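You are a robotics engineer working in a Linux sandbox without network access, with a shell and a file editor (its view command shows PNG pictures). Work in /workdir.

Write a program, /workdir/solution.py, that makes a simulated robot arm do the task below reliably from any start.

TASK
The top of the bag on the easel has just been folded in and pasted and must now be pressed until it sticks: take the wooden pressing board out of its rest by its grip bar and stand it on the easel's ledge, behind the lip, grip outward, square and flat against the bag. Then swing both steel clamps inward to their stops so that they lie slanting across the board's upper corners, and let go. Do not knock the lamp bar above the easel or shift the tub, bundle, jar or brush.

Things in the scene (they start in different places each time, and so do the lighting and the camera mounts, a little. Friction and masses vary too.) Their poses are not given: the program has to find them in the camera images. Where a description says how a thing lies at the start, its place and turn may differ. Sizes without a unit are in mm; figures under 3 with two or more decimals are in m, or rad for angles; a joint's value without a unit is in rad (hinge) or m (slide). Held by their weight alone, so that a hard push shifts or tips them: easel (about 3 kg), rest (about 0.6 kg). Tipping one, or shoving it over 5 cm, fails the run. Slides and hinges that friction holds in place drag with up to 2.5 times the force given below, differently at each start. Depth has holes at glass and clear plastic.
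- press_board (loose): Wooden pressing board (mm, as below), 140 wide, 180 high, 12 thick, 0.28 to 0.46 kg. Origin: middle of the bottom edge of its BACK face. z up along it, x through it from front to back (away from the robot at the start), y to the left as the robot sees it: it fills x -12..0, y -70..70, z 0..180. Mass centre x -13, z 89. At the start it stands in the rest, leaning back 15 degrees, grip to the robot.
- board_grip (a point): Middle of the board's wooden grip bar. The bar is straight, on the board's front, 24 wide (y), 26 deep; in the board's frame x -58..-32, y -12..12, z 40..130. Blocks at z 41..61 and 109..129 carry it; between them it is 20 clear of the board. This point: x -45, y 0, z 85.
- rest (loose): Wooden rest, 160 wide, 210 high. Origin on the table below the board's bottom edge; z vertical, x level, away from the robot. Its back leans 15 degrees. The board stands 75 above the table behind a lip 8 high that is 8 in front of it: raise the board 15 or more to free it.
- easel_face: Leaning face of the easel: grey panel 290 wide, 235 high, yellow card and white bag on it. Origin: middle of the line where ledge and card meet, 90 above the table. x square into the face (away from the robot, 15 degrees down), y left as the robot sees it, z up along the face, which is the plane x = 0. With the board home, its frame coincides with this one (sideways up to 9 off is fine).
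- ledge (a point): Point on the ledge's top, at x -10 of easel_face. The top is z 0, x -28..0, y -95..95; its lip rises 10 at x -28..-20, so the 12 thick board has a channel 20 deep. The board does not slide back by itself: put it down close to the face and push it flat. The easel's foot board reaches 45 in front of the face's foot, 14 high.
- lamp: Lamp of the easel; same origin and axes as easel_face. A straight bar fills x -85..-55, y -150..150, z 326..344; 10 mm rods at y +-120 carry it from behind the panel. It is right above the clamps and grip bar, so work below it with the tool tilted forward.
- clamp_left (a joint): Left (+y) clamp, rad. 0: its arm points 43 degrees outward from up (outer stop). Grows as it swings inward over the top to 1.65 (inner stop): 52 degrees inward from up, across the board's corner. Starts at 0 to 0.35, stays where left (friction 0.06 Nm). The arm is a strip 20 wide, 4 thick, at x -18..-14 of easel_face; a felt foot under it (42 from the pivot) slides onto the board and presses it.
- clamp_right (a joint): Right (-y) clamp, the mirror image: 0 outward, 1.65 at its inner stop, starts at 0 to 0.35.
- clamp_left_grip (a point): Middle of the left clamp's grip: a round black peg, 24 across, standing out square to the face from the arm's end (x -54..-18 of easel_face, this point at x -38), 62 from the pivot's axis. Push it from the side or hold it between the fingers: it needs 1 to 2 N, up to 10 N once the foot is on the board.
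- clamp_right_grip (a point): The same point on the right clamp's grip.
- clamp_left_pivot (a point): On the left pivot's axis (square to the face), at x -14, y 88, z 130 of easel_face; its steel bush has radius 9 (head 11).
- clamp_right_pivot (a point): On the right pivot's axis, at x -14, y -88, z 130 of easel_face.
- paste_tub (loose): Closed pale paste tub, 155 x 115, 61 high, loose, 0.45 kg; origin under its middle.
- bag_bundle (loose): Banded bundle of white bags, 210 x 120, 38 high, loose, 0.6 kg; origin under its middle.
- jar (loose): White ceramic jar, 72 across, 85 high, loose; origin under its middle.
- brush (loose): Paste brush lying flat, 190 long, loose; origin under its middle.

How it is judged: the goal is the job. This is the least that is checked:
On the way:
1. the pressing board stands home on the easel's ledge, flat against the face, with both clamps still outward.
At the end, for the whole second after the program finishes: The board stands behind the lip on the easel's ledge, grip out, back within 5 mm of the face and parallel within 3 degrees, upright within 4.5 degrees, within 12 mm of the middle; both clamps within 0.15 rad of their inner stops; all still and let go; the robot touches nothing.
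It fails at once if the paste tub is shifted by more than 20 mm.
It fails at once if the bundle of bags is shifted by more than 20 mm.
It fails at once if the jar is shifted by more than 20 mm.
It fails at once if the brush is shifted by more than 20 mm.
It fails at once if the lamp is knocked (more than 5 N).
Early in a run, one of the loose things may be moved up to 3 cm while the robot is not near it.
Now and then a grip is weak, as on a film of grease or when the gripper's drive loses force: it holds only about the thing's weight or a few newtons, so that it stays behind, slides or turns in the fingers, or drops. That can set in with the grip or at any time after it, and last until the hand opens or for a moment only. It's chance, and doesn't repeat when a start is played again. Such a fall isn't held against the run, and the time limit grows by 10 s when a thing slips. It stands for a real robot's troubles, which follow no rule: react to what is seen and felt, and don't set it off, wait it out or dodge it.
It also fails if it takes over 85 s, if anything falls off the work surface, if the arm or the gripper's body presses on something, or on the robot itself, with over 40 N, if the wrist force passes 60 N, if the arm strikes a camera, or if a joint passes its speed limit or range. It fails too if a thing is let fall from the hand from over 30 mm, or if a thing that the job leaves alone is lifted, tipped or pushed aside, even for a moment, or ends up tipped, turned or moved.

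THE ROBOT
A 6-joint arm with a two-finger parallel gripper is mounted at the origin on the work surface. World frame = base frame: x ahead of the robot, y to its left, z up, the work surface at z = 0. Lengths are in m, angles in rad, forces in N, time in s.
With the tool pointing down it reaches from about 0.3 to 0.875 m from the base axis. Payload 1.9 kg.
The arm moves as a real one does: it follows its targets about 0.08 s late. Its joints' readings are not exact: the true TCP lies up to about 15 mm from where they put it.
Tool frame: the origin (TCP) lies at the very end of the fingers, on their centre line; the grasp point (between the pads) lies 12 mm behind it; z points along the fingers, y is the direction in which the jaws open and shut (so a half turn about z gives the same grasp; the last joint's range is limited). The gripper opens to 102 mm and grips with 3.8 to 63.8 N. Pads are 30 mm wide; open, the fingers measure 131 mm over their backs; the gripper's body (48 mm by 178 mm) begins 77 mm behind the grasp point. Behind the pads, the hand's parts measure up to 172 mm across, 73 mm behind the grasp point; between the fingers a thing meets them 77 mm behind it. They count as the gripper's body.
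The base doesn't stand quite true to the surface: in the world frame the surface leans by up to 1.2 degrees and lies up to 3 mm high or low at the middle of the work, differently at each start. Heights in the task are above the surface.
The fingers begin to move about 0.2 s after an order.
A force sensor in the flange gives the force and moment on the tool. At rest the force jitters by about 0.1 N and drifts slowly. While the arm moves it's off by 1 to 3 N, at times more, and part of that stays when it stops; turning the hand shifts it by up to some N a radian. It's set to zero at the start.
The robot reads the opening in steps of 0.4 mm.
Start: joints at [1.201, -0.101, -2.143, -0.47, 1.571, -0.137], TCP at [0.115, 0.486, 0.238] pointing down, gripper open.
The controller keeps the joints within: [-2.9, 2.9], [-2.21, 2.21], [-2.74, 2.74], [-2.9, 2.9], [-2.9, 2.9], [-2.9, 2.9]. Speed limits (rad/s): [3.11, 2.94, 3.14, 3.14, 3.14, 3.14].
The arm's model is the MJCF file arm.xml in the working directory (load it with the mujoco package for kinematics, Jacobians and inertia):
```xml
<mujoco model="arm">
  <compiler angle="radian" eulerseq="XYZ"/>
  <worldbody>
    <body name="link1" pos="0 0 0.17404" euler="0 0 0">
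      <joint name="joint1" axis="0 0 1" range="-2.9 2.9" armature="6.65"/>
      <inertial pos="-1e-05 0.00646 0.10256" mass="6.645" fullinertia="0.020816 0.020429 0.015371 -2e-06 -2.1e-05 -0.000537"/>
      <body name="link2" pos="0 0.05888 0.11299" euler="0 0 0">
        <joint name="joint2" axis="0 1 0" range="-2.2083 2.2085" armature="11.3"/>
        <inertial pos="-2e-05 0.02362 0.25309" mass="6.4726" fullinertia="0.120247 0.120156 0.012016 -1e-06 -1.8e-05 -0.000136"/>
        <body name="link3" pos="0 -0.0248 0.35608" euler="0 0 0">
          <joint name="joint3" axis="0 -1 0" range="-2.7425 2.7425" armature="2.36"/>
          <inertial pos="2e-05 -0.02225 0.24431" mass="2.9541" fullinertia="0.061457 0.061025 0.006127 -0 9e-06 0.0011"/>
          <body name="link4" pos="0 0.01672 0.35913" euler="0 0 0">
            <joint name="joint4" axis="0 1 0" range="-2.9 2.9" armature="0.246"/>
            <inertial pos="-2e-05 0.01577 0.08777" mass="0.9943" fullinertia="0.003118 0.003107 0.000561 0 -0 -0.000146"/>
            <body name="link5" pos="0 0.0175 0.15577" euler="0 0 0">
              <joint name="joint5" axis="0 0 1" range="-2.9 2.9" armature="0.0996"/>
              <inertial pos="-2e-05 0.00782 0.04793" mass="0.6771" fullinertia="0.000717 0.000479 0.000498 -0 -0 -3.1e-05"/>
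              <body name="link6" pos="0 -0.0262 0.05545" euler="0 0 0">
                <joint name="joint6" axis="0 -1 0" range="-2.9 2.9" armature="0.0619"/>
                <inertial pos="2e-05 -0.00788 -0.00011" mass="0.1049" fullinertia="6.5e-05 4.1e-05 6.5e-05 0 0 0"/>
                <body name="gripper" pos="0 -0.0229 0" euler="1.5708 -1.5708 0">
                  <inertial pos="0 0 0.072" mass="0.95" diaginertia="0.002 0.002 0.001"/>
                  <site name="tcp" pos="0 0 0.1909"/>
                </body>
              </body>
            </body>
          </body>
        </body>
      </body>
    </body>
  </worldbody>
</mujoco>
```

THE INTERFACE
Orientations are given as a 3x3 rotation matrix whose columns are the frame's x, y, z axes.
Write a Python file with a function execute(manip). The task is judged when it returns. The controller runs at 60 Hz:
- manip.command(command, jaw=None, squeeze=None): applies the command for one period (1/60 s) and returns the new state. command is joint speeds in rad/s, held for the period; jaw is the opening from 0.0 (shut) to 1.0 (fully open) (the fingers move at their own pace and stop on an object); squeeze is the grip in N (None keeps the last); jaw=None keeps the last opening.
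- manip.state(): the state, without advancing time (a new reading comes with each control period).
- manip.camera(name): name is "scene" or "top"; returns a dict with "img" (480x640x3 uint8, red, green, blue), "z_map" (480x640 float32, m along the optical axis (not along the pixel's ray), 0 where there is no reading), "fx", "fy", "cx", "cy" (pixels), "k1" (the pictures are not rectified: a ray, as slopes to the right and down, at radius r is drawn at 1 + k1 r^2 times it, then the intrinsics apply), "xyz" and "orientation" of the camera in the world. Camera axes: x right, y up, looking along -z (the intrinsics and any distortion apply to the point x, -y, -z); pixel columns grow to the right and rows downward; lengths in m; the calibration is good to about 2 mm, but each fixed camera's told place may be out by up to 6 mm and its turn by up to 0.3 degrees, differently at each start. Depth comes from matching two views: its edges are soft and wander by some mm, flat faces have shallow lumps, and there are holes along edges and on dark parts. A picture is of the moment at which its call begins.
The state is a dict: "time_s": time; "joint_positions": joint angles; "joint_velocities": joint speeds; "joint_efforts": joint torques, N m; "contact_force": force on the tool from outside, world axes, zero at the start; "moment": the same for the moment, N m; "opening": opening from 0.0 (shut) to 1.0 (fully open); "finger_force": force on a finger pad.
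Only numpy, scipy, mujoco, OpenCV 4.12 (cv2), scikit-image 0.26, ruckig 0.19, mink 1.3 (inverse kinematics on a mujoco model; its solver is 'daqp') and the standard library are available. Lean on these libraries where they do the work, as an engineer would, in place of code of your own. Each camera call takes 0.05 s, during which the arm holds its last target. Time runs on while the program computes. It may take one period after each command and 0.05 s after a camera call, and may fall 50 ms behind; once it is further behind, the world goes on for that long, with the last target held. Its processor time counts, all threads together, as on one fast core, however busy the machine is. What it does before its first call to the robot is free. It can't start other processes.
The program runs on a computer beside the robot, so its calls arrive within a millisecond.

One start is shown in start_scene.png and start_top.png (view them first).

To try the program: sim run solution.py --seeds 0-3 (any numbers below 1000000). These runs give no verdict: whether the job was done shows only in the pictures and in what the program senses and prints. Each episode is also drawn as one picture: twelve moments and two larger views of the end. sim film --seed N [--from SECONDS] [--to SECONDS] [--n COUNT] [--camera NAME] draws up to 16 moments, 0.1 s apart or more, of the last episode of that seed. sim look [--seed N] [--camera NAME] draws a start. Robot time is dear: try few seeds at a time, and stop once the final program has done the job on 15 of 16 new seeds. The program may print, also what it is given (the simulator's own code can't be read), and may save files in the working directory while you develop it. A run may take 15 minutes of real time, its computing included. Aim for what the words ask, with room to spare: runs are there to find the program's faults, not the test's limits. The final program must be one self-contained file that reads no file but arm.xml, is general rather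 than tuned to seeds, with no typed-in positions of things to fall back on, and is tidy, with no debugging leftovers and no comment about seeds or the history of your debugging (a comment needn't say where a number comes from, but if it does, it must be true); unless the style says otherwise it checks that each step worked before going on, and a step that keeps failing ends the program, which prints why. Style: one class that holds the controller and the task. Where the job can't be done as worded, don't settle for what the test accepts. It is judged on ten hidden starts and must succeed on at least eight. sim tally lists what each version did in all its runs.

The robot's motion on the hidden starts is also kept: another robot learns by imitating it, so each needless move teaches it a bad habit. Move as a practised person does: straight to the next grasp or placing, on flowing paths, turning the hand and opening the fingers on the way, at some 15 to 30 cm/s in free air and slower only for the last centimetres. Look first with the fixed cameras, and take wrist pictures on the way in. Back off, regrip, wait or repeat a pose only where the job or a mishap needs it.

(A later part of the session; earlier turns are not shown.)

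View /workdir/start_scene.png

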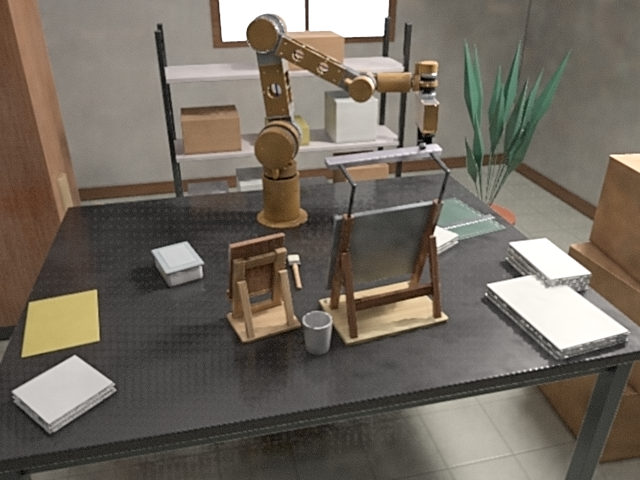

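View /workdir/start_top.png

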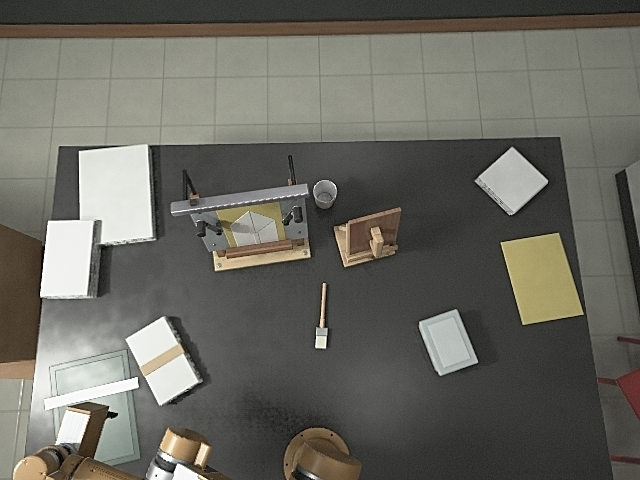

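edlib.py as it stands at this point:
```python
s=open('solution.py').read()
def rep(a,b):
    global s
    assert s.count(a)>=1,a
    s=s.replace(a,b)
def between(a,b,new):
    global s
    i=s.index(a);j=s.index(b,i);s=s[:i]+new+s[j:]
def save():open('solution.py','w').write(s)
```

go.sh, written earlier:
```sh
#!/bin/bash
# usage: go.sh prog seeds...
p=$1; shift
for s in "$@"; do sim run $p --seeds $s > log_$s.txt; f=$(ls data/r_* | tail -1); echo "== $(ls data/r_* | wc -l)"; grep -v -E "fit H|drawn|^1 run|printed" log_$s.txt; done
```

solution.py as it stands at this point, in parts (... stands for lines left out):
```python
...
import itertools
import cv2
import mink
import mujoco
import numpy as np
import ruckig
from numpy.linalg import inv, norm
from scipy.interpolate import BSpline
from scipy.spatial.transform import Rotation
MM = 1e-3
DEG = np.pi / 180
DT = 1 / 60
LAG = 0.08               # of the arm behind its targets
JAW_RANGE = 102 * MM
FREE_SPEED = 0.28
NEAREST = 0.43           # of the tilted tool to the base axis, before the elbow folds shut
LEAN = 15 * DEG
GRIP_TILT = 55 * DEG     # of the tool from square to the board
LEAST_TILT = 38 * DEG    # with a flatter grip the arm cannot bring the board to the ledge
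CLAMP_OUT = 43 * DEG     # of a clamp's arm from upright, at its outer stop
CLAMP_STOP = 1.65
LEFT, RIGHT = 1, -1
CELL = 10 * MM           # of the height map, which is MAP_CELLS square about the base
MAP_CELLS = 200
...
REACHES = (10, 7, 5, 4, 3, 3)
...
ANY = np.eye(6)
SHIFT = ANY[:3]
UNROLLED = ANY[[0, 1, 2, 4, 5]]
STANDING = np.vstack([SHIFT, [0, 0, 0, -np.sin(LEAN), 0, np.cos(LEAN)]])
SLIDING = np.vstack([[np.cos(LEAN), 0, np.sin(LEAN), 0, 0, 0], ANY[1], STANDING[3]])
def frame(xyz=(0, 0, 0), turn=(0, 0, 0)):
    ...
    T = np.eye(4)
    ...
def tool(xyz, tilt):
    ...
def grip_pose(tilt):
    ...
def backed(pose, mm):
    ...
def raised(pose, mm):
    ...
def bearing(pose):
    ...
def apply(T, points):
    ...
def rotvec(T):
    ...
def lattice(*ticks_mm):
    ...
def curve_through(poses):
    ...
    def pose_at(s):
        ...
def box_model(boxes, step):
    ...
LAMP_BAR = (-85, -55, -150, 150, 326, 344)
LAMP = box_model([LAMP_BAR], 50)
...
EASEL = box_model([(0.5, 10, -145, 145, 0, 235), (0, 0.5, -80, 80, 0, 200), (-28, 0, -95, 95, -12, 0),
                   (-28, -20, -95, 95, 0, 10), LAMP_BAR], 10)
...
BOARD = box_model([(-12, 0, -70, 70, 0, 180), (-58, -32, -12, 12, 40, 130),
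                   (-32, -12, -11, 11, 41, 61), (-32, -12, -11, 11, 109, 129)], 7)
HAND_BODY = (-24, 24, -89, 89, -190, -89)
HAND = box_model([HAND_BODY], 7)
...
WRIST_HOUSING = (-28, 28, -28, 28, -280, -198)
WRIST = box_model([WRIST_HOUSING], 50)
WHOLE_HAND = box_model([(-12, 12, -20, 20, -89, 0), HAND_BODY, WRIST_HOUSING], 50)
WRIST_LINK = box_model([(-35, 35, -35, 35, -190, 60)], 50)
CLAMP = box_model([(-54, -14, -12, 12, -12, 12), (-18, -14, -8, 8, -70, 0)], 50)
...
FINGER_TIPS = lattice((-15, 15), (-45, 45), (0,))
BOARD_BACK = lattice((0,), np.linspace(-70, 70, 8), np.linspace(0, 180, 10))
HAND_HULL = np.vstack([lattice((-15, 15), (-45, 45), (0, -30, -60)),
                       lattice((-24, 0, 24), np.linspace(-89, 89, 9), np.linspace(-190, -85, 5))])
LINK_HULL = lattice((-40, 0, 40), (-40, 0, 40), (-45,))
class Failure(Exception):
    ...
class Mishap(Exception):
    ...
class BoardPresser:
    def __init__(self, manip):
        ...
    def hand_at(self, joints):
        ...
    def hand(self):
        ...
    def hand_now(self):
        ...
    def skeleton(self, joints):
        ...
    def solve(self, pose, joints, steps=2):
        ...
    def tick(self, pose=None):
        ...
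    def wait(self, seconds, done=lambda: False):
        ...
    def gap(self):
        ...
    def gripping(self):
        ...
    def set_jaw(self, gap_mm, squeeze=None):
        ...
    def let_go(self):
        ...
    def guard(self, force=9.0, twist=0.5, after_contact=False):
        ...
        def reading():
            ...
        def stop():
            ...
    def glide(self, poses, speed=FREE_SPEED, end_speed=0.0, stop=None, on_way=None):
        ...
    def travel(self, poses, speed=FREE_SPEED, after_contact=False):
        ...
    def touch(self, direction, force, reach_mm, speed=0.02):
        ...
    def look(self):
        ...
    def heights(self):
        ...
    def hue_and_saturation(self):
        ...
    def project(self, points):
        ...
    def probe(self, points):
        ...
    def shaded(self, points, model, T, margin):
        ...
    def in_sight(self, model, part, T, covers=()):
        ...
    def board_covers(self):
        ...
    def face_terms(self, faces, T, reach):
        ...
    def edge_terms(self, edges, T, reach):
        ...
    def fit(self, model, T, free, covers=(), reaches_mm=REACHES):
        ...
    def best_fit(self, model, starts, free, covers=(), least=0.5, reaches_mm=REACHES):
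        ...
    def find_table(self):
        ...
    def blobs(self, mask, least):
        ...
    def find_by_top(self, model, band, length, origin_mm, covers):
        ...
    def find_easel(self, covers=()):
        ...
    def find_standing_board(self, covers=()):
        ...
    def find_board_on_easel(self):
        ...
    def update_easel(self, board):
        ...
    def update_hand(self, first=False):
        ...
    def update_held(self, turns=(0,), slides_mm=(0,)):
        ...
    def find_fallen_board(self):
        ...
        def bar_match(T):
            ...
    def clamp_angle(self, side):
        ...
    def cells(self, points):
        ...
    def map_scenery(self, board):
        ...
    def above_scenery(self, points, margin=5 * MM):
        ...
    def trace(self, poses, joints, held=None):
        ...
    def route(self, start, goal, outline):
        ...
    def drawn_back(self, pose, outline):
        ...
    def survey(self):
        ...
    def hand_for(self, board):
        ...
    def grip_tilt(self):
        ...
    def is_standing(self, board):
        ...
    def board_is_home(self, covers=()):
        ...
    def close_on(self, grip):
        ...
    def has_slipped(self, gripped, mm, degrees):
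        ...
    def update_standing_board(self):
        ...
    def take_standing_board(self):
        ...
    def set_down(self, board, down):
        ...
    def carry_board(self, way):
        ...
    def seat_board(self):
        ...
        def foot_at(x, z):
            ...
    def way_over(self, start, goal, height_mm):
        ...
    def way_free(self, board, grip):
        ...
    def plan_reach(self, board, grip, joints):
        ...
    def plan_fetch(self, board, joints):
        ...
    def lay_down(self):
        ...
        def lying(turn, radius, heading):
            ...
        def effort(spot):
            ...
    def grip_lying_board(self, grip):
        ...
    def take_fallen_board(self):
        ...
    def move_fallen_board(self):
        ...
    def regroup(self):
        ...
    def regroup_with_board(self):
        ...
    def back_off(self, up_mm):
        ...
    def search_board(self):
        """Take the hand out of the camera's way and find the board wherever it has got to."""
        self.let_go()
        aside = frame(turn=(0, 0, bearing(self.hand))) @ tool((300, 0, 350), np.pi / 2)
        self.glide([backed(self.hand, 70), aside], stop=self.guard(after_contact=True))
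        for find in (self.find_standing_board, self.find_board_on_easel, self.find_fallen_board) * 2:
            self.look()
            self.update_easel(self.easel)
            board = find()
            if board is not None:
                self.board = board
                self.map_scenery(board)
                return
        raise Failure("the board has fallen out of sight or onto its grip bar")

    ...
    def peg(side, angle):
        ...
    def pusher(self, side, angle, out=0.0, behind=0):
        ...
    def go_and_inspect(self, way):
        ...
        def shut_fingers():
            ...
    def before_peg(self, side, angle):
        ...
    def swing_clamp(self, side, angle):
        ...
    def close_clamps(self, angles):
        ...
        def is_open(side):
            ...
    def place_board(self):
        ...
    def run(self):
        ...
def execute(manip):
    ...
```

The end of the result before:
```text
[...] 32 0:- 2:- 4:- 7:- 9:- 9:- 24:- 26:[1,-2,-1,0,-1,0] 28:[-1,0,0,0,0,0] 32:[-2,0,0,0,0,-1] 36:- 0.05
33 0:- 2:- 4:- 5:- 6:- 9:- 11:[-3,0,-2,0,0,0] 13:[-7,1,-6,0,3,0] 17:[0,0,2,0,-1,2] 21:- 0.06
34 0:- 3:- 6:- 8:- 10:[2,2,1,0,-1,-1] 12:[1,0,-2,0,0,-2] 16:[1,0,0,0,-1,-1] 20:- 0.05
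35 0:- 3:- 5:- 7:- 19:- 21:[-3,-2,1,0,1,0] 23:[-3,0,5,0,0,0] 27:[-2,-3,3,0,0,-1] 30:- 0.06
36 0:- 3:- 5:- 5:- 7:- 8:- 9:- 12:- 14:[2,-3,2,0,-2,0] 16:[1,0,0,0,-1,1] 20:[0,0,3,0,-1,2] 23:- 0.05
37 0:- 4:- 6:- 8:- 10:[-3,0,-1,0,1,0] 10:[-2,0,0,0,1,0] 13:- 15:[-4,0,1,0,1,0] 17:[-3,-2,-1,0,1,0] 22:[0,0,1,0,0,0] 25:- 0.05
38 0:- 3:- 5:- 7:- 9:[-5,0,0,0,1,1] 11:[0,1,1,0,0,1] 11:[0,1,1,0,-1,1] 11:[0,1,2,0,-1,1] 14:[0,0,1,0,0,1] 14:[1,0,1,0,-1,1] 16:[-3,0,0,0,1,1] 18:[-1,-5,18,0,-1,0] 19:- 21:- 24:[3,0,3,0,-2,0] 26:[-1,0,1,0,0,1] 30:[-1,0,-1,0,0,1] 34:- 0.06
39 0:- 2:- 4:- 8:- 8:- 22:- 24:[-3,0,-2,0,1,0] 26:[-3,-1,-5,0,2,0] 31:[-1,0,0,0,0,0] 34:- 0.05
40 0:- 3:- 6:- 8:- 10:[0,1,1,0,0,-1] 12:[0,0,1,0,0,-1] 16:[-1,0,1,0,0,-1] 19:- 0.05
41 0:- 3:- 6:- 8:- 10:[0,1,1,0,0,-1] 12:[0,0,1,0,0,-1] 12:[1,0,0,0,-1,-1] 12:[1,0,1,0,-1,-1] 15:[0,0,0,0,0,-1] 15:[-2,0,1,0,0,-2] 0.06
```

```bash
cd /workdir && python - <<'E'
from edlib import *
rep("            self.update_easel(self.easel)\n","            self.update_easel(board=self.easel)    # leaves out what the board would hide if it stood there\n")
save()
E
./go.sh inj2.py 208 106; echo '["drop",4.45,6]' > inj.json; ./go.sh inj.py 208; ls data/r_* | wc -l
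```

```text
== 43
seed 208: ran (33.57 s, 0.12 s of it while the program computed)
  peaks (forces smoothed over 0.04 s; joint_speed as a share of its limit): {'wrist_N': 15.64, 'joint_speed': 0.34}
    0.05  fit B 1 [ 637.6 -154.9   71.5   -1.    15.3   11. ] from first [-0.9  2.1  0.6  0.1  0.  -0.5]
    3.53  fit B 1 [ 637.4 -155.4   72.2   -1.1   15.3   11.4] from first [-1.4  0.6  1.2  0.2 -0.  -0.9]
    5.58  fit B 2 [ 643.2 -156.   100.    -1.4   15.9   11.6] from first [-0.5 -0.4 -3.3  0.   1.   0.2]
    7.68  fit B 1 [617.1 158.5 127.3   0.1  14.4  -0.3] from first [ 3.1  0.1 -0.1 -0.  -1.  -1.4]
    9.18 touch True went 5.4 [-2.1  0.   0.7] ff 59.7
    9.68 touch True went 4.0 [1.8 0.8 0.6] ff 20.0
    9.73  fit B 3 [671.8 158.6  88.7   0.2  15.4   1.3] from first [-0.5  8.9  0.  -0.   0.  -0. ]
    11.83  fit B 3 [672.  158.1  88.6   0.2  15.4   1.2] from first [-0.1  8.2  0.  -0.   0.   0. ]
    11.88  fit B 3 [672.4 157.9  88.5   0.2  15.4   1.3] from first [ 0.2  8.2  0.  -0.   0.   0. ]
    11.93  fit B 3 [672.3 157.9  88.6   0.2  15.4   1.2] from first [-0.1  8.1  0.  -0.  -0.   0. ]
    Trying again: the board does not stand home on the ledge.
    14.88  fit B 0 None from first None
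    14.93  fit B 10 [671.4 157.8  88.6  -0.   15.4  -0.5] from first [-1.5 16.   1.2 -0.   0.  -1.8]
    14.99  fit B 3 [671.5 158.2  87.3   0.2  15.4   1.3] from first [-1.   8.3  0.   0.  -0.  -0. ]
    17.18  fit B 10 [669.5 159.2  87.    0.1  16.2   0.6] from first [-2.8 17.4 -0.8 -0.1  0.8 -0.7]
    19.18  fit B 2 [679.1 158.8 119.6   0.   15.1   0. ] from first [ 1.2  0.6  1.3 -0.  -0.6 -0.6]
    20.32  fit B 1 [616.8 156.8 127.    0.1  15.    0.3] from first [-0.3  0.7  1.2 -0.  -0.4 -0.7]
    21.86 touch True went 6.1 [-2.3  0.  -0.4] ff 60.0
    22.39 touch True went 4.4 [2.3 0.7 0.6] ff 20.0
    22.44  fit B 3 [672.  158.2  88.1   0.2  15.4   1.4] from first [-1.   8.4  0.   0.   0.   0. ]
    24.56  fit B 3 [672.3 157.4  87.9   0.2  15.4   1.5] from first [-0.5  7.4  0.  -0.  -0.   0. ]
    24.56  clamps [0.22, 0.2]
    27.01 touch True went 6.1 [-33.5  61.1 173.7] ff 4.0
    29.06  fit B 3 [672.5 157.6  87.9   0.2  15.4   1.3] from first [-0.4  7.7  0.  -0.   0.   0. ]
    29.06  clamps [1.68, 0.16]
    31.39 touch True went 5.7 [-32.9 -61.3 175. ] ff 4.0
    32.21  fit B 3 [672.4 152.5  88.1   0.2  15.4   1.2] from first [-1.1  2.1  0.   0.  -0.  -0. ]
    32.21  clamps [1.68, 1.62]
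    32.21 DONE
    qmin [-0.47, -0.87, -2.5, -1.71, 1.08, -0.7] qmax [1.2, 0.62, -1.77, 0.18, 1.94, 0.47]
== 44
seed 106: ran (35.57 s, 0.15 s of it while the program computed)
  peaks (forces smoothed over 0.04 s; joint_speed as a share of its limit): {'wrist_N': 10.76, 'joint_speed': 0.49}
    0.05  fit B 1 [678.6 187.1  81.7   1.9  14.3  -8.5] from first [-0.7 -2.6 -0.5 -0.3  0.   1.1]
    2.72  fit B 1 [678.5 187.4  81.8   2.   14.3  -9.3] from first [-1.4 -3.8 -0.6 -0.5 -0.   1.8]
    4.62 glide False gap 23.7 ff 60.0
    4.67  fit B 2 [667.  188.7  98.2   2.6  20.3  -8.8] from first [-14.2  -0.6  -9.7   0.    6.3   0.5]
    Gripping again: the grip was weak.
    5.58 touch True went 7.1 [ 36.5 372.3  -4.2] ff 60.0
    6.12  fit B 1 [687.1 186.4  82.1   2.1  14.2 -10. ] from first [-1.2 -1.9 -0.4  0.1  0.  -0.2]
    7.58  fit B 2 [690.1 185.6 112.1   2.3  15.3  -9.9] from first [-3.3 -0.6 -2.5  0.   1.5  0. ]
    9.97  fit B 1 [ 604.6 -193.5  123.9    1.    14.7    0.5] from first [ 0.7 -0.7 -5.4 -0.   0.5  1.4]
    11.48 touch True went 5.4 [-1.9 -0.3  1. ] ff 59.9
    11.88 touch True went 3.0 [ 0.8 -1.5  0.8] ff 20.1
    11.93  fit B 3 [ 659.6 -193.4   90.9    0.8   14.2   -0.8] from first [-3.1  7.9  0.   0.  -0.   0. ]
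    14.03  fit B 3 [ 662.4 -193.3   90.3    0.9   14.2   -1.2] from first [-0.7  8.1  0.  -0.  -0.   0. ]
    14.08  fit B 3 [ 662.8 -193.4   90.2    0.8   14.2   -1. ] from first [-0.4  8.1  0.   0.   0.  -0. ]
    14.13  fit B 3 [ 662.3 -193.4   90.3    0.9   14.2   -1.2] from first [-0.9  8.2 -0.   0.   0.   0. ]
    Trying again: the board does not stand home on the ledge.
    16.80  fit B 0 None from first None
    16.85  fit B 10 [ 664.1 -193.4   90.4    0.9   13.4   -0.2] from first [ 0.3 16.   2.1 -0.  -0.8  0.6]
    16.92  fit B 3 [ 662.5 -193.5   88.6    0.8   14.2   -0.8] from first [-0.8  7.9  0.   0.   0.   0. ]
    19.03  fit B 10 [ 664.3 -193.9   89.6    0.8   13.5   -0.8] from first [ 0.7 15.5  1.4 -0.  -0.8  0. ]
    21.05  fit B 2 [ 664.8 -204.   123.4    0.6   15.2   -1.4] from first [-6.4 -9.7  0.7  0.   2.2 -0.6]
    22.20  fit B 1 [ 604.2 -201.   122.9    1.1   15.3    0.7] from first [-1.8 -0.9 -2.1  0.   1.   1.7]
    23.77 touch True went 6.7 [-2.2 -0.3 -1.3] ff 59.9
    24.35 touch True went 4.9 [ 2.5 -1.4 -1. ] ff 20.1
    24.40  fit B 3 [ 661.7 -193.5   90.3    0.8   14.2   -0.9] from first [-1.2  7.6  0.  -0.  -0.  -0. ]
    26.50  fit B 3 [ 662.2 -193.1   90.2    0.8   14.2   -1. ] from first [-1.   8.3 -0.  -0.  -0.   0. ]
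    26.50  clamps [0.29, 0.08]
    28.92 touch True went 5.7 [-32.6  61.  174.1] ff 4.2
    30.97  fit B 3 [ 662.2 -193.    90.2    0.8   14.2   -1.1] from first [-0.7  8.2  0.  -0.  -0.   0. ]
    30.97  clamps [1.68, 0.11]
    33.37 touch True went 5.4 [-33.5 -61.5 174.4] ff 3.9
    34.18  fit B 3 [ 661.8 -194.1   90.3    0.8   14.2   -1. ] from first [-1.2  7.3  0.   0.   0.   0. ]
    34.18  clamps [1.64, 1.68]
    34.18 DONE
    qmin [-0.81, -0.87, -2.38, -1.78, 1.35, -0.7] qmax [1.2, 0.61, -1.76, 0.18, 2.21, 0.39]
== 45
seed 208: ran (22.38 s, 0.05 s of it while the program computed)
  peaks (forces smoothed over 0.04 s; joint_speed as a share of its limit): {'wrist_N': 12.14, 'joint_speed': 0.33}
    0.05  fit B 1 [ 637.6 -154.9   71.5   -1.    15.3   11. ] from first [-0.9  2.1  0.6  0.1  0.  -0.5]
    3.53  fit B 1 [ 637.4 -155.4   72.2   -1.1   15.3   11.4] from first [-1.4  0.6  1.2  0.2 -0.  -0.9]
    5.58  fit B 2 [ 643.2 -156.   100.    -1.4   15.9   11.6] from first [-0.5 -0.4 -3.3  0.   1.   0.2]
    7.68  fit B 1 [617.1 158.5 127.3   0.1  14.4  -0.3] from first [ 3.1  0.1 -0.1 -0.  -1.  -1.4]
    9.18 touch True went 5.4 [-2.1  0.   0.7] ff 59.7
    11.03 touch True went 17.5 [15.   0.1 -0.5] ff 5.2
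    11.08  fit B 3 [672.1 158.7  88.7   0.2  15.4   1.4] from first [-0.6  8.8  0.  -0.   0.  -0. ]
    11.30 touch True went 1.2 [13.5  0.1 -0.8] ff 0.0
    13.40  fit B 3 [672.3 157.9  88.5   0.2  15.4   1.2] from first [0.2 8.1 0.  0.  0.  0. ]
    13.40  clamps [0.22, 0.2]
    15.82 touch True went 5.4 [-33.5  61.6 174.4] ff 3.8
    17.88  fit B 3 [671.9 158.   88.7   0.2  15.4   1.2] from first [-0.7  8.1  0.  -0.   0.   0. ]
    17.88  clamps [1.72, 0.19]
    20.22 touch True went 5.7 [-32.9 -61.1 174.6] ff 3.4
    21.03  fit B 3 [671.6 157.6  89.1   0.3  15.4   1. ] from first [-2.   7.2 -0.   0.  -0.   0. ]
    21.03  clamps [1.68, 1.63]
    21.03 DONE
    qmin [-0.47, -0.44, -2.5, -1.71, 1.08, -0.7] qmax [1.2, 0.62, -1.76, -0.47, 1.94, 0.47]
45
```

```bash
cd /workdir && grep -E "fit H" log_106.txt; python an.py 43 3.6 6.0 3; python an.py 43
```

View /workdir/pics/a.png

```text
    2.72  fit H True [-0.1 -2.9 10.7]
    9.97  fit H True [ 1.2 -3.  10.8]
    14.03  fit H True [ 0.  -2.1  9.7]
    14.08  fit H True [-0.2 -1.4  9.1]
    14.13  fit H True [-0.3 -2.  10.2]
    19.03  fit H True [ 0.4  4.8 11. ]
    22.20  fit H True [ 1.5 -2.8  9.9]
    26.50  fit H True [ 0.  -1.9  8.9]
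    30.97  fit H True [-0.4 -2.6 10.6]
    34.18  fit H True [-1.1 -1.1 10.6]
3.62 glide157 [-11.9 376.5  84.5] [ 5.4 -1.5 -6.9] F [-4.   3.8 -3.1] M [-6. 24.  4.] 59.8 0.0
3.67 glide157 [ -8.3 376.1  78.5] [ 4.1 -1.3 -4.2] F [-3.4  3.6 -1.8] M [-8. 26.  5.] 59.8 0.0
3.72 glide157 [ -5.5 375.7  73.4] [ 2.6 -1.  -0.9] F [-4.5  3.7 -1.4] M [-7. 27.  5.] 59.8 0.0
3.77 glide157 [ -3.7 375.4  70. ] [ 1.3 -0.7  1.8] F [-3.9  3.6 -2.4] M [-8. 25.  7.] 59.8 0.0
3.82 glide157 [ -2.8 375.2  68.9] [ 0.4 -0.5  2.8] F [-3.3  3.4 -1.8] M [-6. 26.  5.] 59.8 0.0
3.87  [ -2.4 375.1  69.8] [-0.  -0.4  2. ] F [-4.1  3.9 -2.2] M [-7. 23.  5.] 59.8 0.0
3.92  [ -2.3 375.1  71.2] [-0.1 -0.4  0.5] F [-3.4  3.2 -2.4] M [-7. 26.  6.] 59.8 0.0
3.97  [ -2.3 375.2  72.6] [-0.1 -0.5 -0.9] F [-3.   3.1 -2.3] M [-6. 26.  5.] 59.8 0.0
4.02  [ -2.3 375.2  73.5] [-0.1 -0.5 -1.7] F [-3.8  4.1 -2.4] M [-8. 23.  6.] 59.8 0.0
4.07  [ -2.3 375.2  73.8] [-0.1 -0.5 -2. ] F [-3.8  4.2 -2.2] M [-8. 23.  7.] 53.5 0.0
4.12  [ -2.2 375.1  73.8] [-0.2 -0.4 -2. ] F [-3.7  4.  -2.1] M [-6. 24.  6.] 41.4 0.0
4.17  [ -2.2 375.   73.8] [-0.2 -0.4 -2. ] F [-4.   3.8 -2.1] M [-7. 23.  6.] 27.6 0.0
4.22 glide245 [ -2.2 375.   73.8] [-0.2 -0.3 -2.1] F [-3.7  3.4 -2.7] M [-24.  21.   5.] 23.7 59.9
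4.27 glide245 [ -2.2 375.   73.9] [-0.3 -0.3 -1.5] F [-3.2  3.1 -2.9] M [-18.  28.   6.] 23.7 59.9
4.32 glide245 [ -2.2 375.   73.8] [-0.4 -0.4  0.3] F [-2.5  3.3 -2.6] M [-16.  39.   4.] 23.7 59.9
4.37 glide245 [ -2.2 374.9  73.9] [-0.6 -0.4  3.7] F [-4.2  3.1 -2.3] M [-11.  14.  14.] 23.7 59.9
4.42 glide245 [ -2.6 374.7  74.2] [-0.4 -0.4  8.2] F [-4.2  3.5  1.6] M [-1. 69.  7.] 23.7 59.9
4.47 glide245 [ -3.2 374.4  76.5] [-0.3 -0.2 11.3] F [-4.9  3.5  2.6] M [ 0. 71.  7.] 23.7 59.9
4.52 glide245 [ -3.4 374.2  82.2] [-0.4 -0.1 10.9] F [-4.   3.7  2.2] M [-5. 63.  5.] 23.7 30.5
4.57 glide245 [ -3.6 374.1  89.1] [-0.4 -0.1  7.6] F [-4.4  2.6  2.3] M [-6. 67.  3.] 23.7 60.0
4.62 glide245 [ -3.6 374.1  96.4] [-0.4 -0.1  0.8] F [-4.2  3.8  0.4] M [-6. 51.  6.] 23.7 60.0
4.72 glide271 [ -3.5 374.2 102.9] [-0.5 -0.3 -5.7] F [-4.   3.7 -1.1] M [-5. 47.  7.] 23.7 60.0
4.77 glide271 [ -3.5 374.2 101.7] [-0.2 -0.2 -5.1] F [-3.7  3.7 -0.2] M [-1. 53.  6.] 23.7 60.0
4.82 glide271 [ -3.4 374.  100. ] [ 0.3  0.  -4.7] F [-3.5  3.4  0.9] M [ 3. 68. 10.] 23.7 60.0
4.87 glide271 [ -2.6 373.3  99.2] [ 0.7  0.7 -6.1] F [-3.7  3.7 -0.3] M [-5. 63.  4.] 23.7 60.0
4.92 glide271 [ -1.5 373.   98.4] [ 0.8  1.2 -7.8] F [-5.   3.4 -0.4] M [-3. 55.  4.] 23.7 60.0
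4.97 glide271 [ -0.3 373.1  96.2] [ 0.9  1.2 -8.1] F [-3.   3.7 -2.1] M [-1. 71. 10.] 23.7 60.0
5.02 glide271 [  0.7 373.3  92.5] [ 0.9  1.  -6.3] F [-3.8  3.1 -1.5] M [ 6. 89. 11.] 23.7 60.0
5.07 glide271 [  1.6 373.5  87.8] [ 0.6  0.8 -2.8] F [-3.4  3.5 -1.5] M [  6. 107.   8.] 23.7 60.0
5.12 glide271 [  2.2 373.7  83.5] [0.4 0.6 0.9] F [-2.5  3.7  0.7] M [  6. 117.  10.] 23.7 60.0
5.17 touch299 [  2.6 373.8  80.8] [-0.   0.6  2.9] F [-1.   2.8  0.6] M [  9. 122.   9.] 23.7 60.0
5.22 touch299 [  2.8 373.8  80.1] [-0.3  0.6  2.5] F [-2.4  2.9  1.4] M [  4. 124.   6.] 23.7 60.0
5.27 touch299 [  3.  373.9  80.9] [-0.4  0.6  0.8] F [-2.   2.8  0.7] M [  5. 123.   6.] 23.7 60.0
5.32 touch299 [  3.1 374.   82.1] [-0.5  0.5 -1.4] F [-2.   2.9  0.4] M [  5. 116.   6.] 23.7 60.0
5.37 touch299 [  3.1 374.1  82.7] [-0.5  0.5 -3. ] F [-2.2  3.1  0.2] M [  3. 114.   4.] 23.7 60.0
5.42 touch299 [  3.1 374.2  82.6] [-0.5  0.4 -3.9] F [-1.5  3.6 -0.6] M [ -1. 112.   1.] 23.7 60.0
5.47 touch299 [  3.1 374.4  81.8] [-0.5  0.2 -4.1] F [-1.9  3.4  0.5] M [  3. 105.   4.] 23.7 60.0
5.52 touch299 [  3.  374.5  80.4] [-0.4  0.2 -3.8] F [-2.4  3.6 -0.5] M [ 1. 93.  4.] 23.7 60.0
5.57 touch299 [  3.1 374.6  79.4] [-0.5  0.1 -3.7] F [ 0.3  2.8 -5.9] M [-30.  72.   3.] 23.7 60.0
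5.62  [  3.3 374.7  79.4] [-0.7 -0.  -2.1] F [ 2.   2.6 -9.5] M [-43.  52.  -2.] 23.7 60.0
5.67  [  3.2 374.7  79.4] [-0.6 -0.1 -2.1] F [ 0.6  3.8 -6.2] M [-52.  74. -10.] 23.7 60.0
5.72  [  3.2 374.7  79.4] [-0.6 -0.1 -2.1] F [-0.7  3.4 -5.7] M [-46.  59.  -8.] 23.7 60.0
5.77  [  3.2 374.7  79.4] [-0.6 -0.1 -2.1] F [-0.5  2.9 -6.5] M [-41.  43.  -3.] 23.7 60.0
5.82  [  3.1 374.8  78.9] [-0.5 -0.1 -1.7] F [-2.8  3.7 -3.1] M [-8. 37.  4.] 27.3 0.0
5.87  [  3.  374.8  78.5] [-0.5 -0.2 -1.3] F [-2.8  4.  -3.5] M [-8. 38.  5.] 37.9 0.0
5.92  [  3.  374.8  78.5] [-0.4 -0.2 -1.2] F [-2.9  4.3 -3.9] M [-8. 35.  5.] 50.6 0.0
5.97  [  3.  374.8  78.4] [-0.4 -0.2 -1.2] F [-2.6  3.7 -4.3] M [-7. 36.  5.] 56.7 0.0
```

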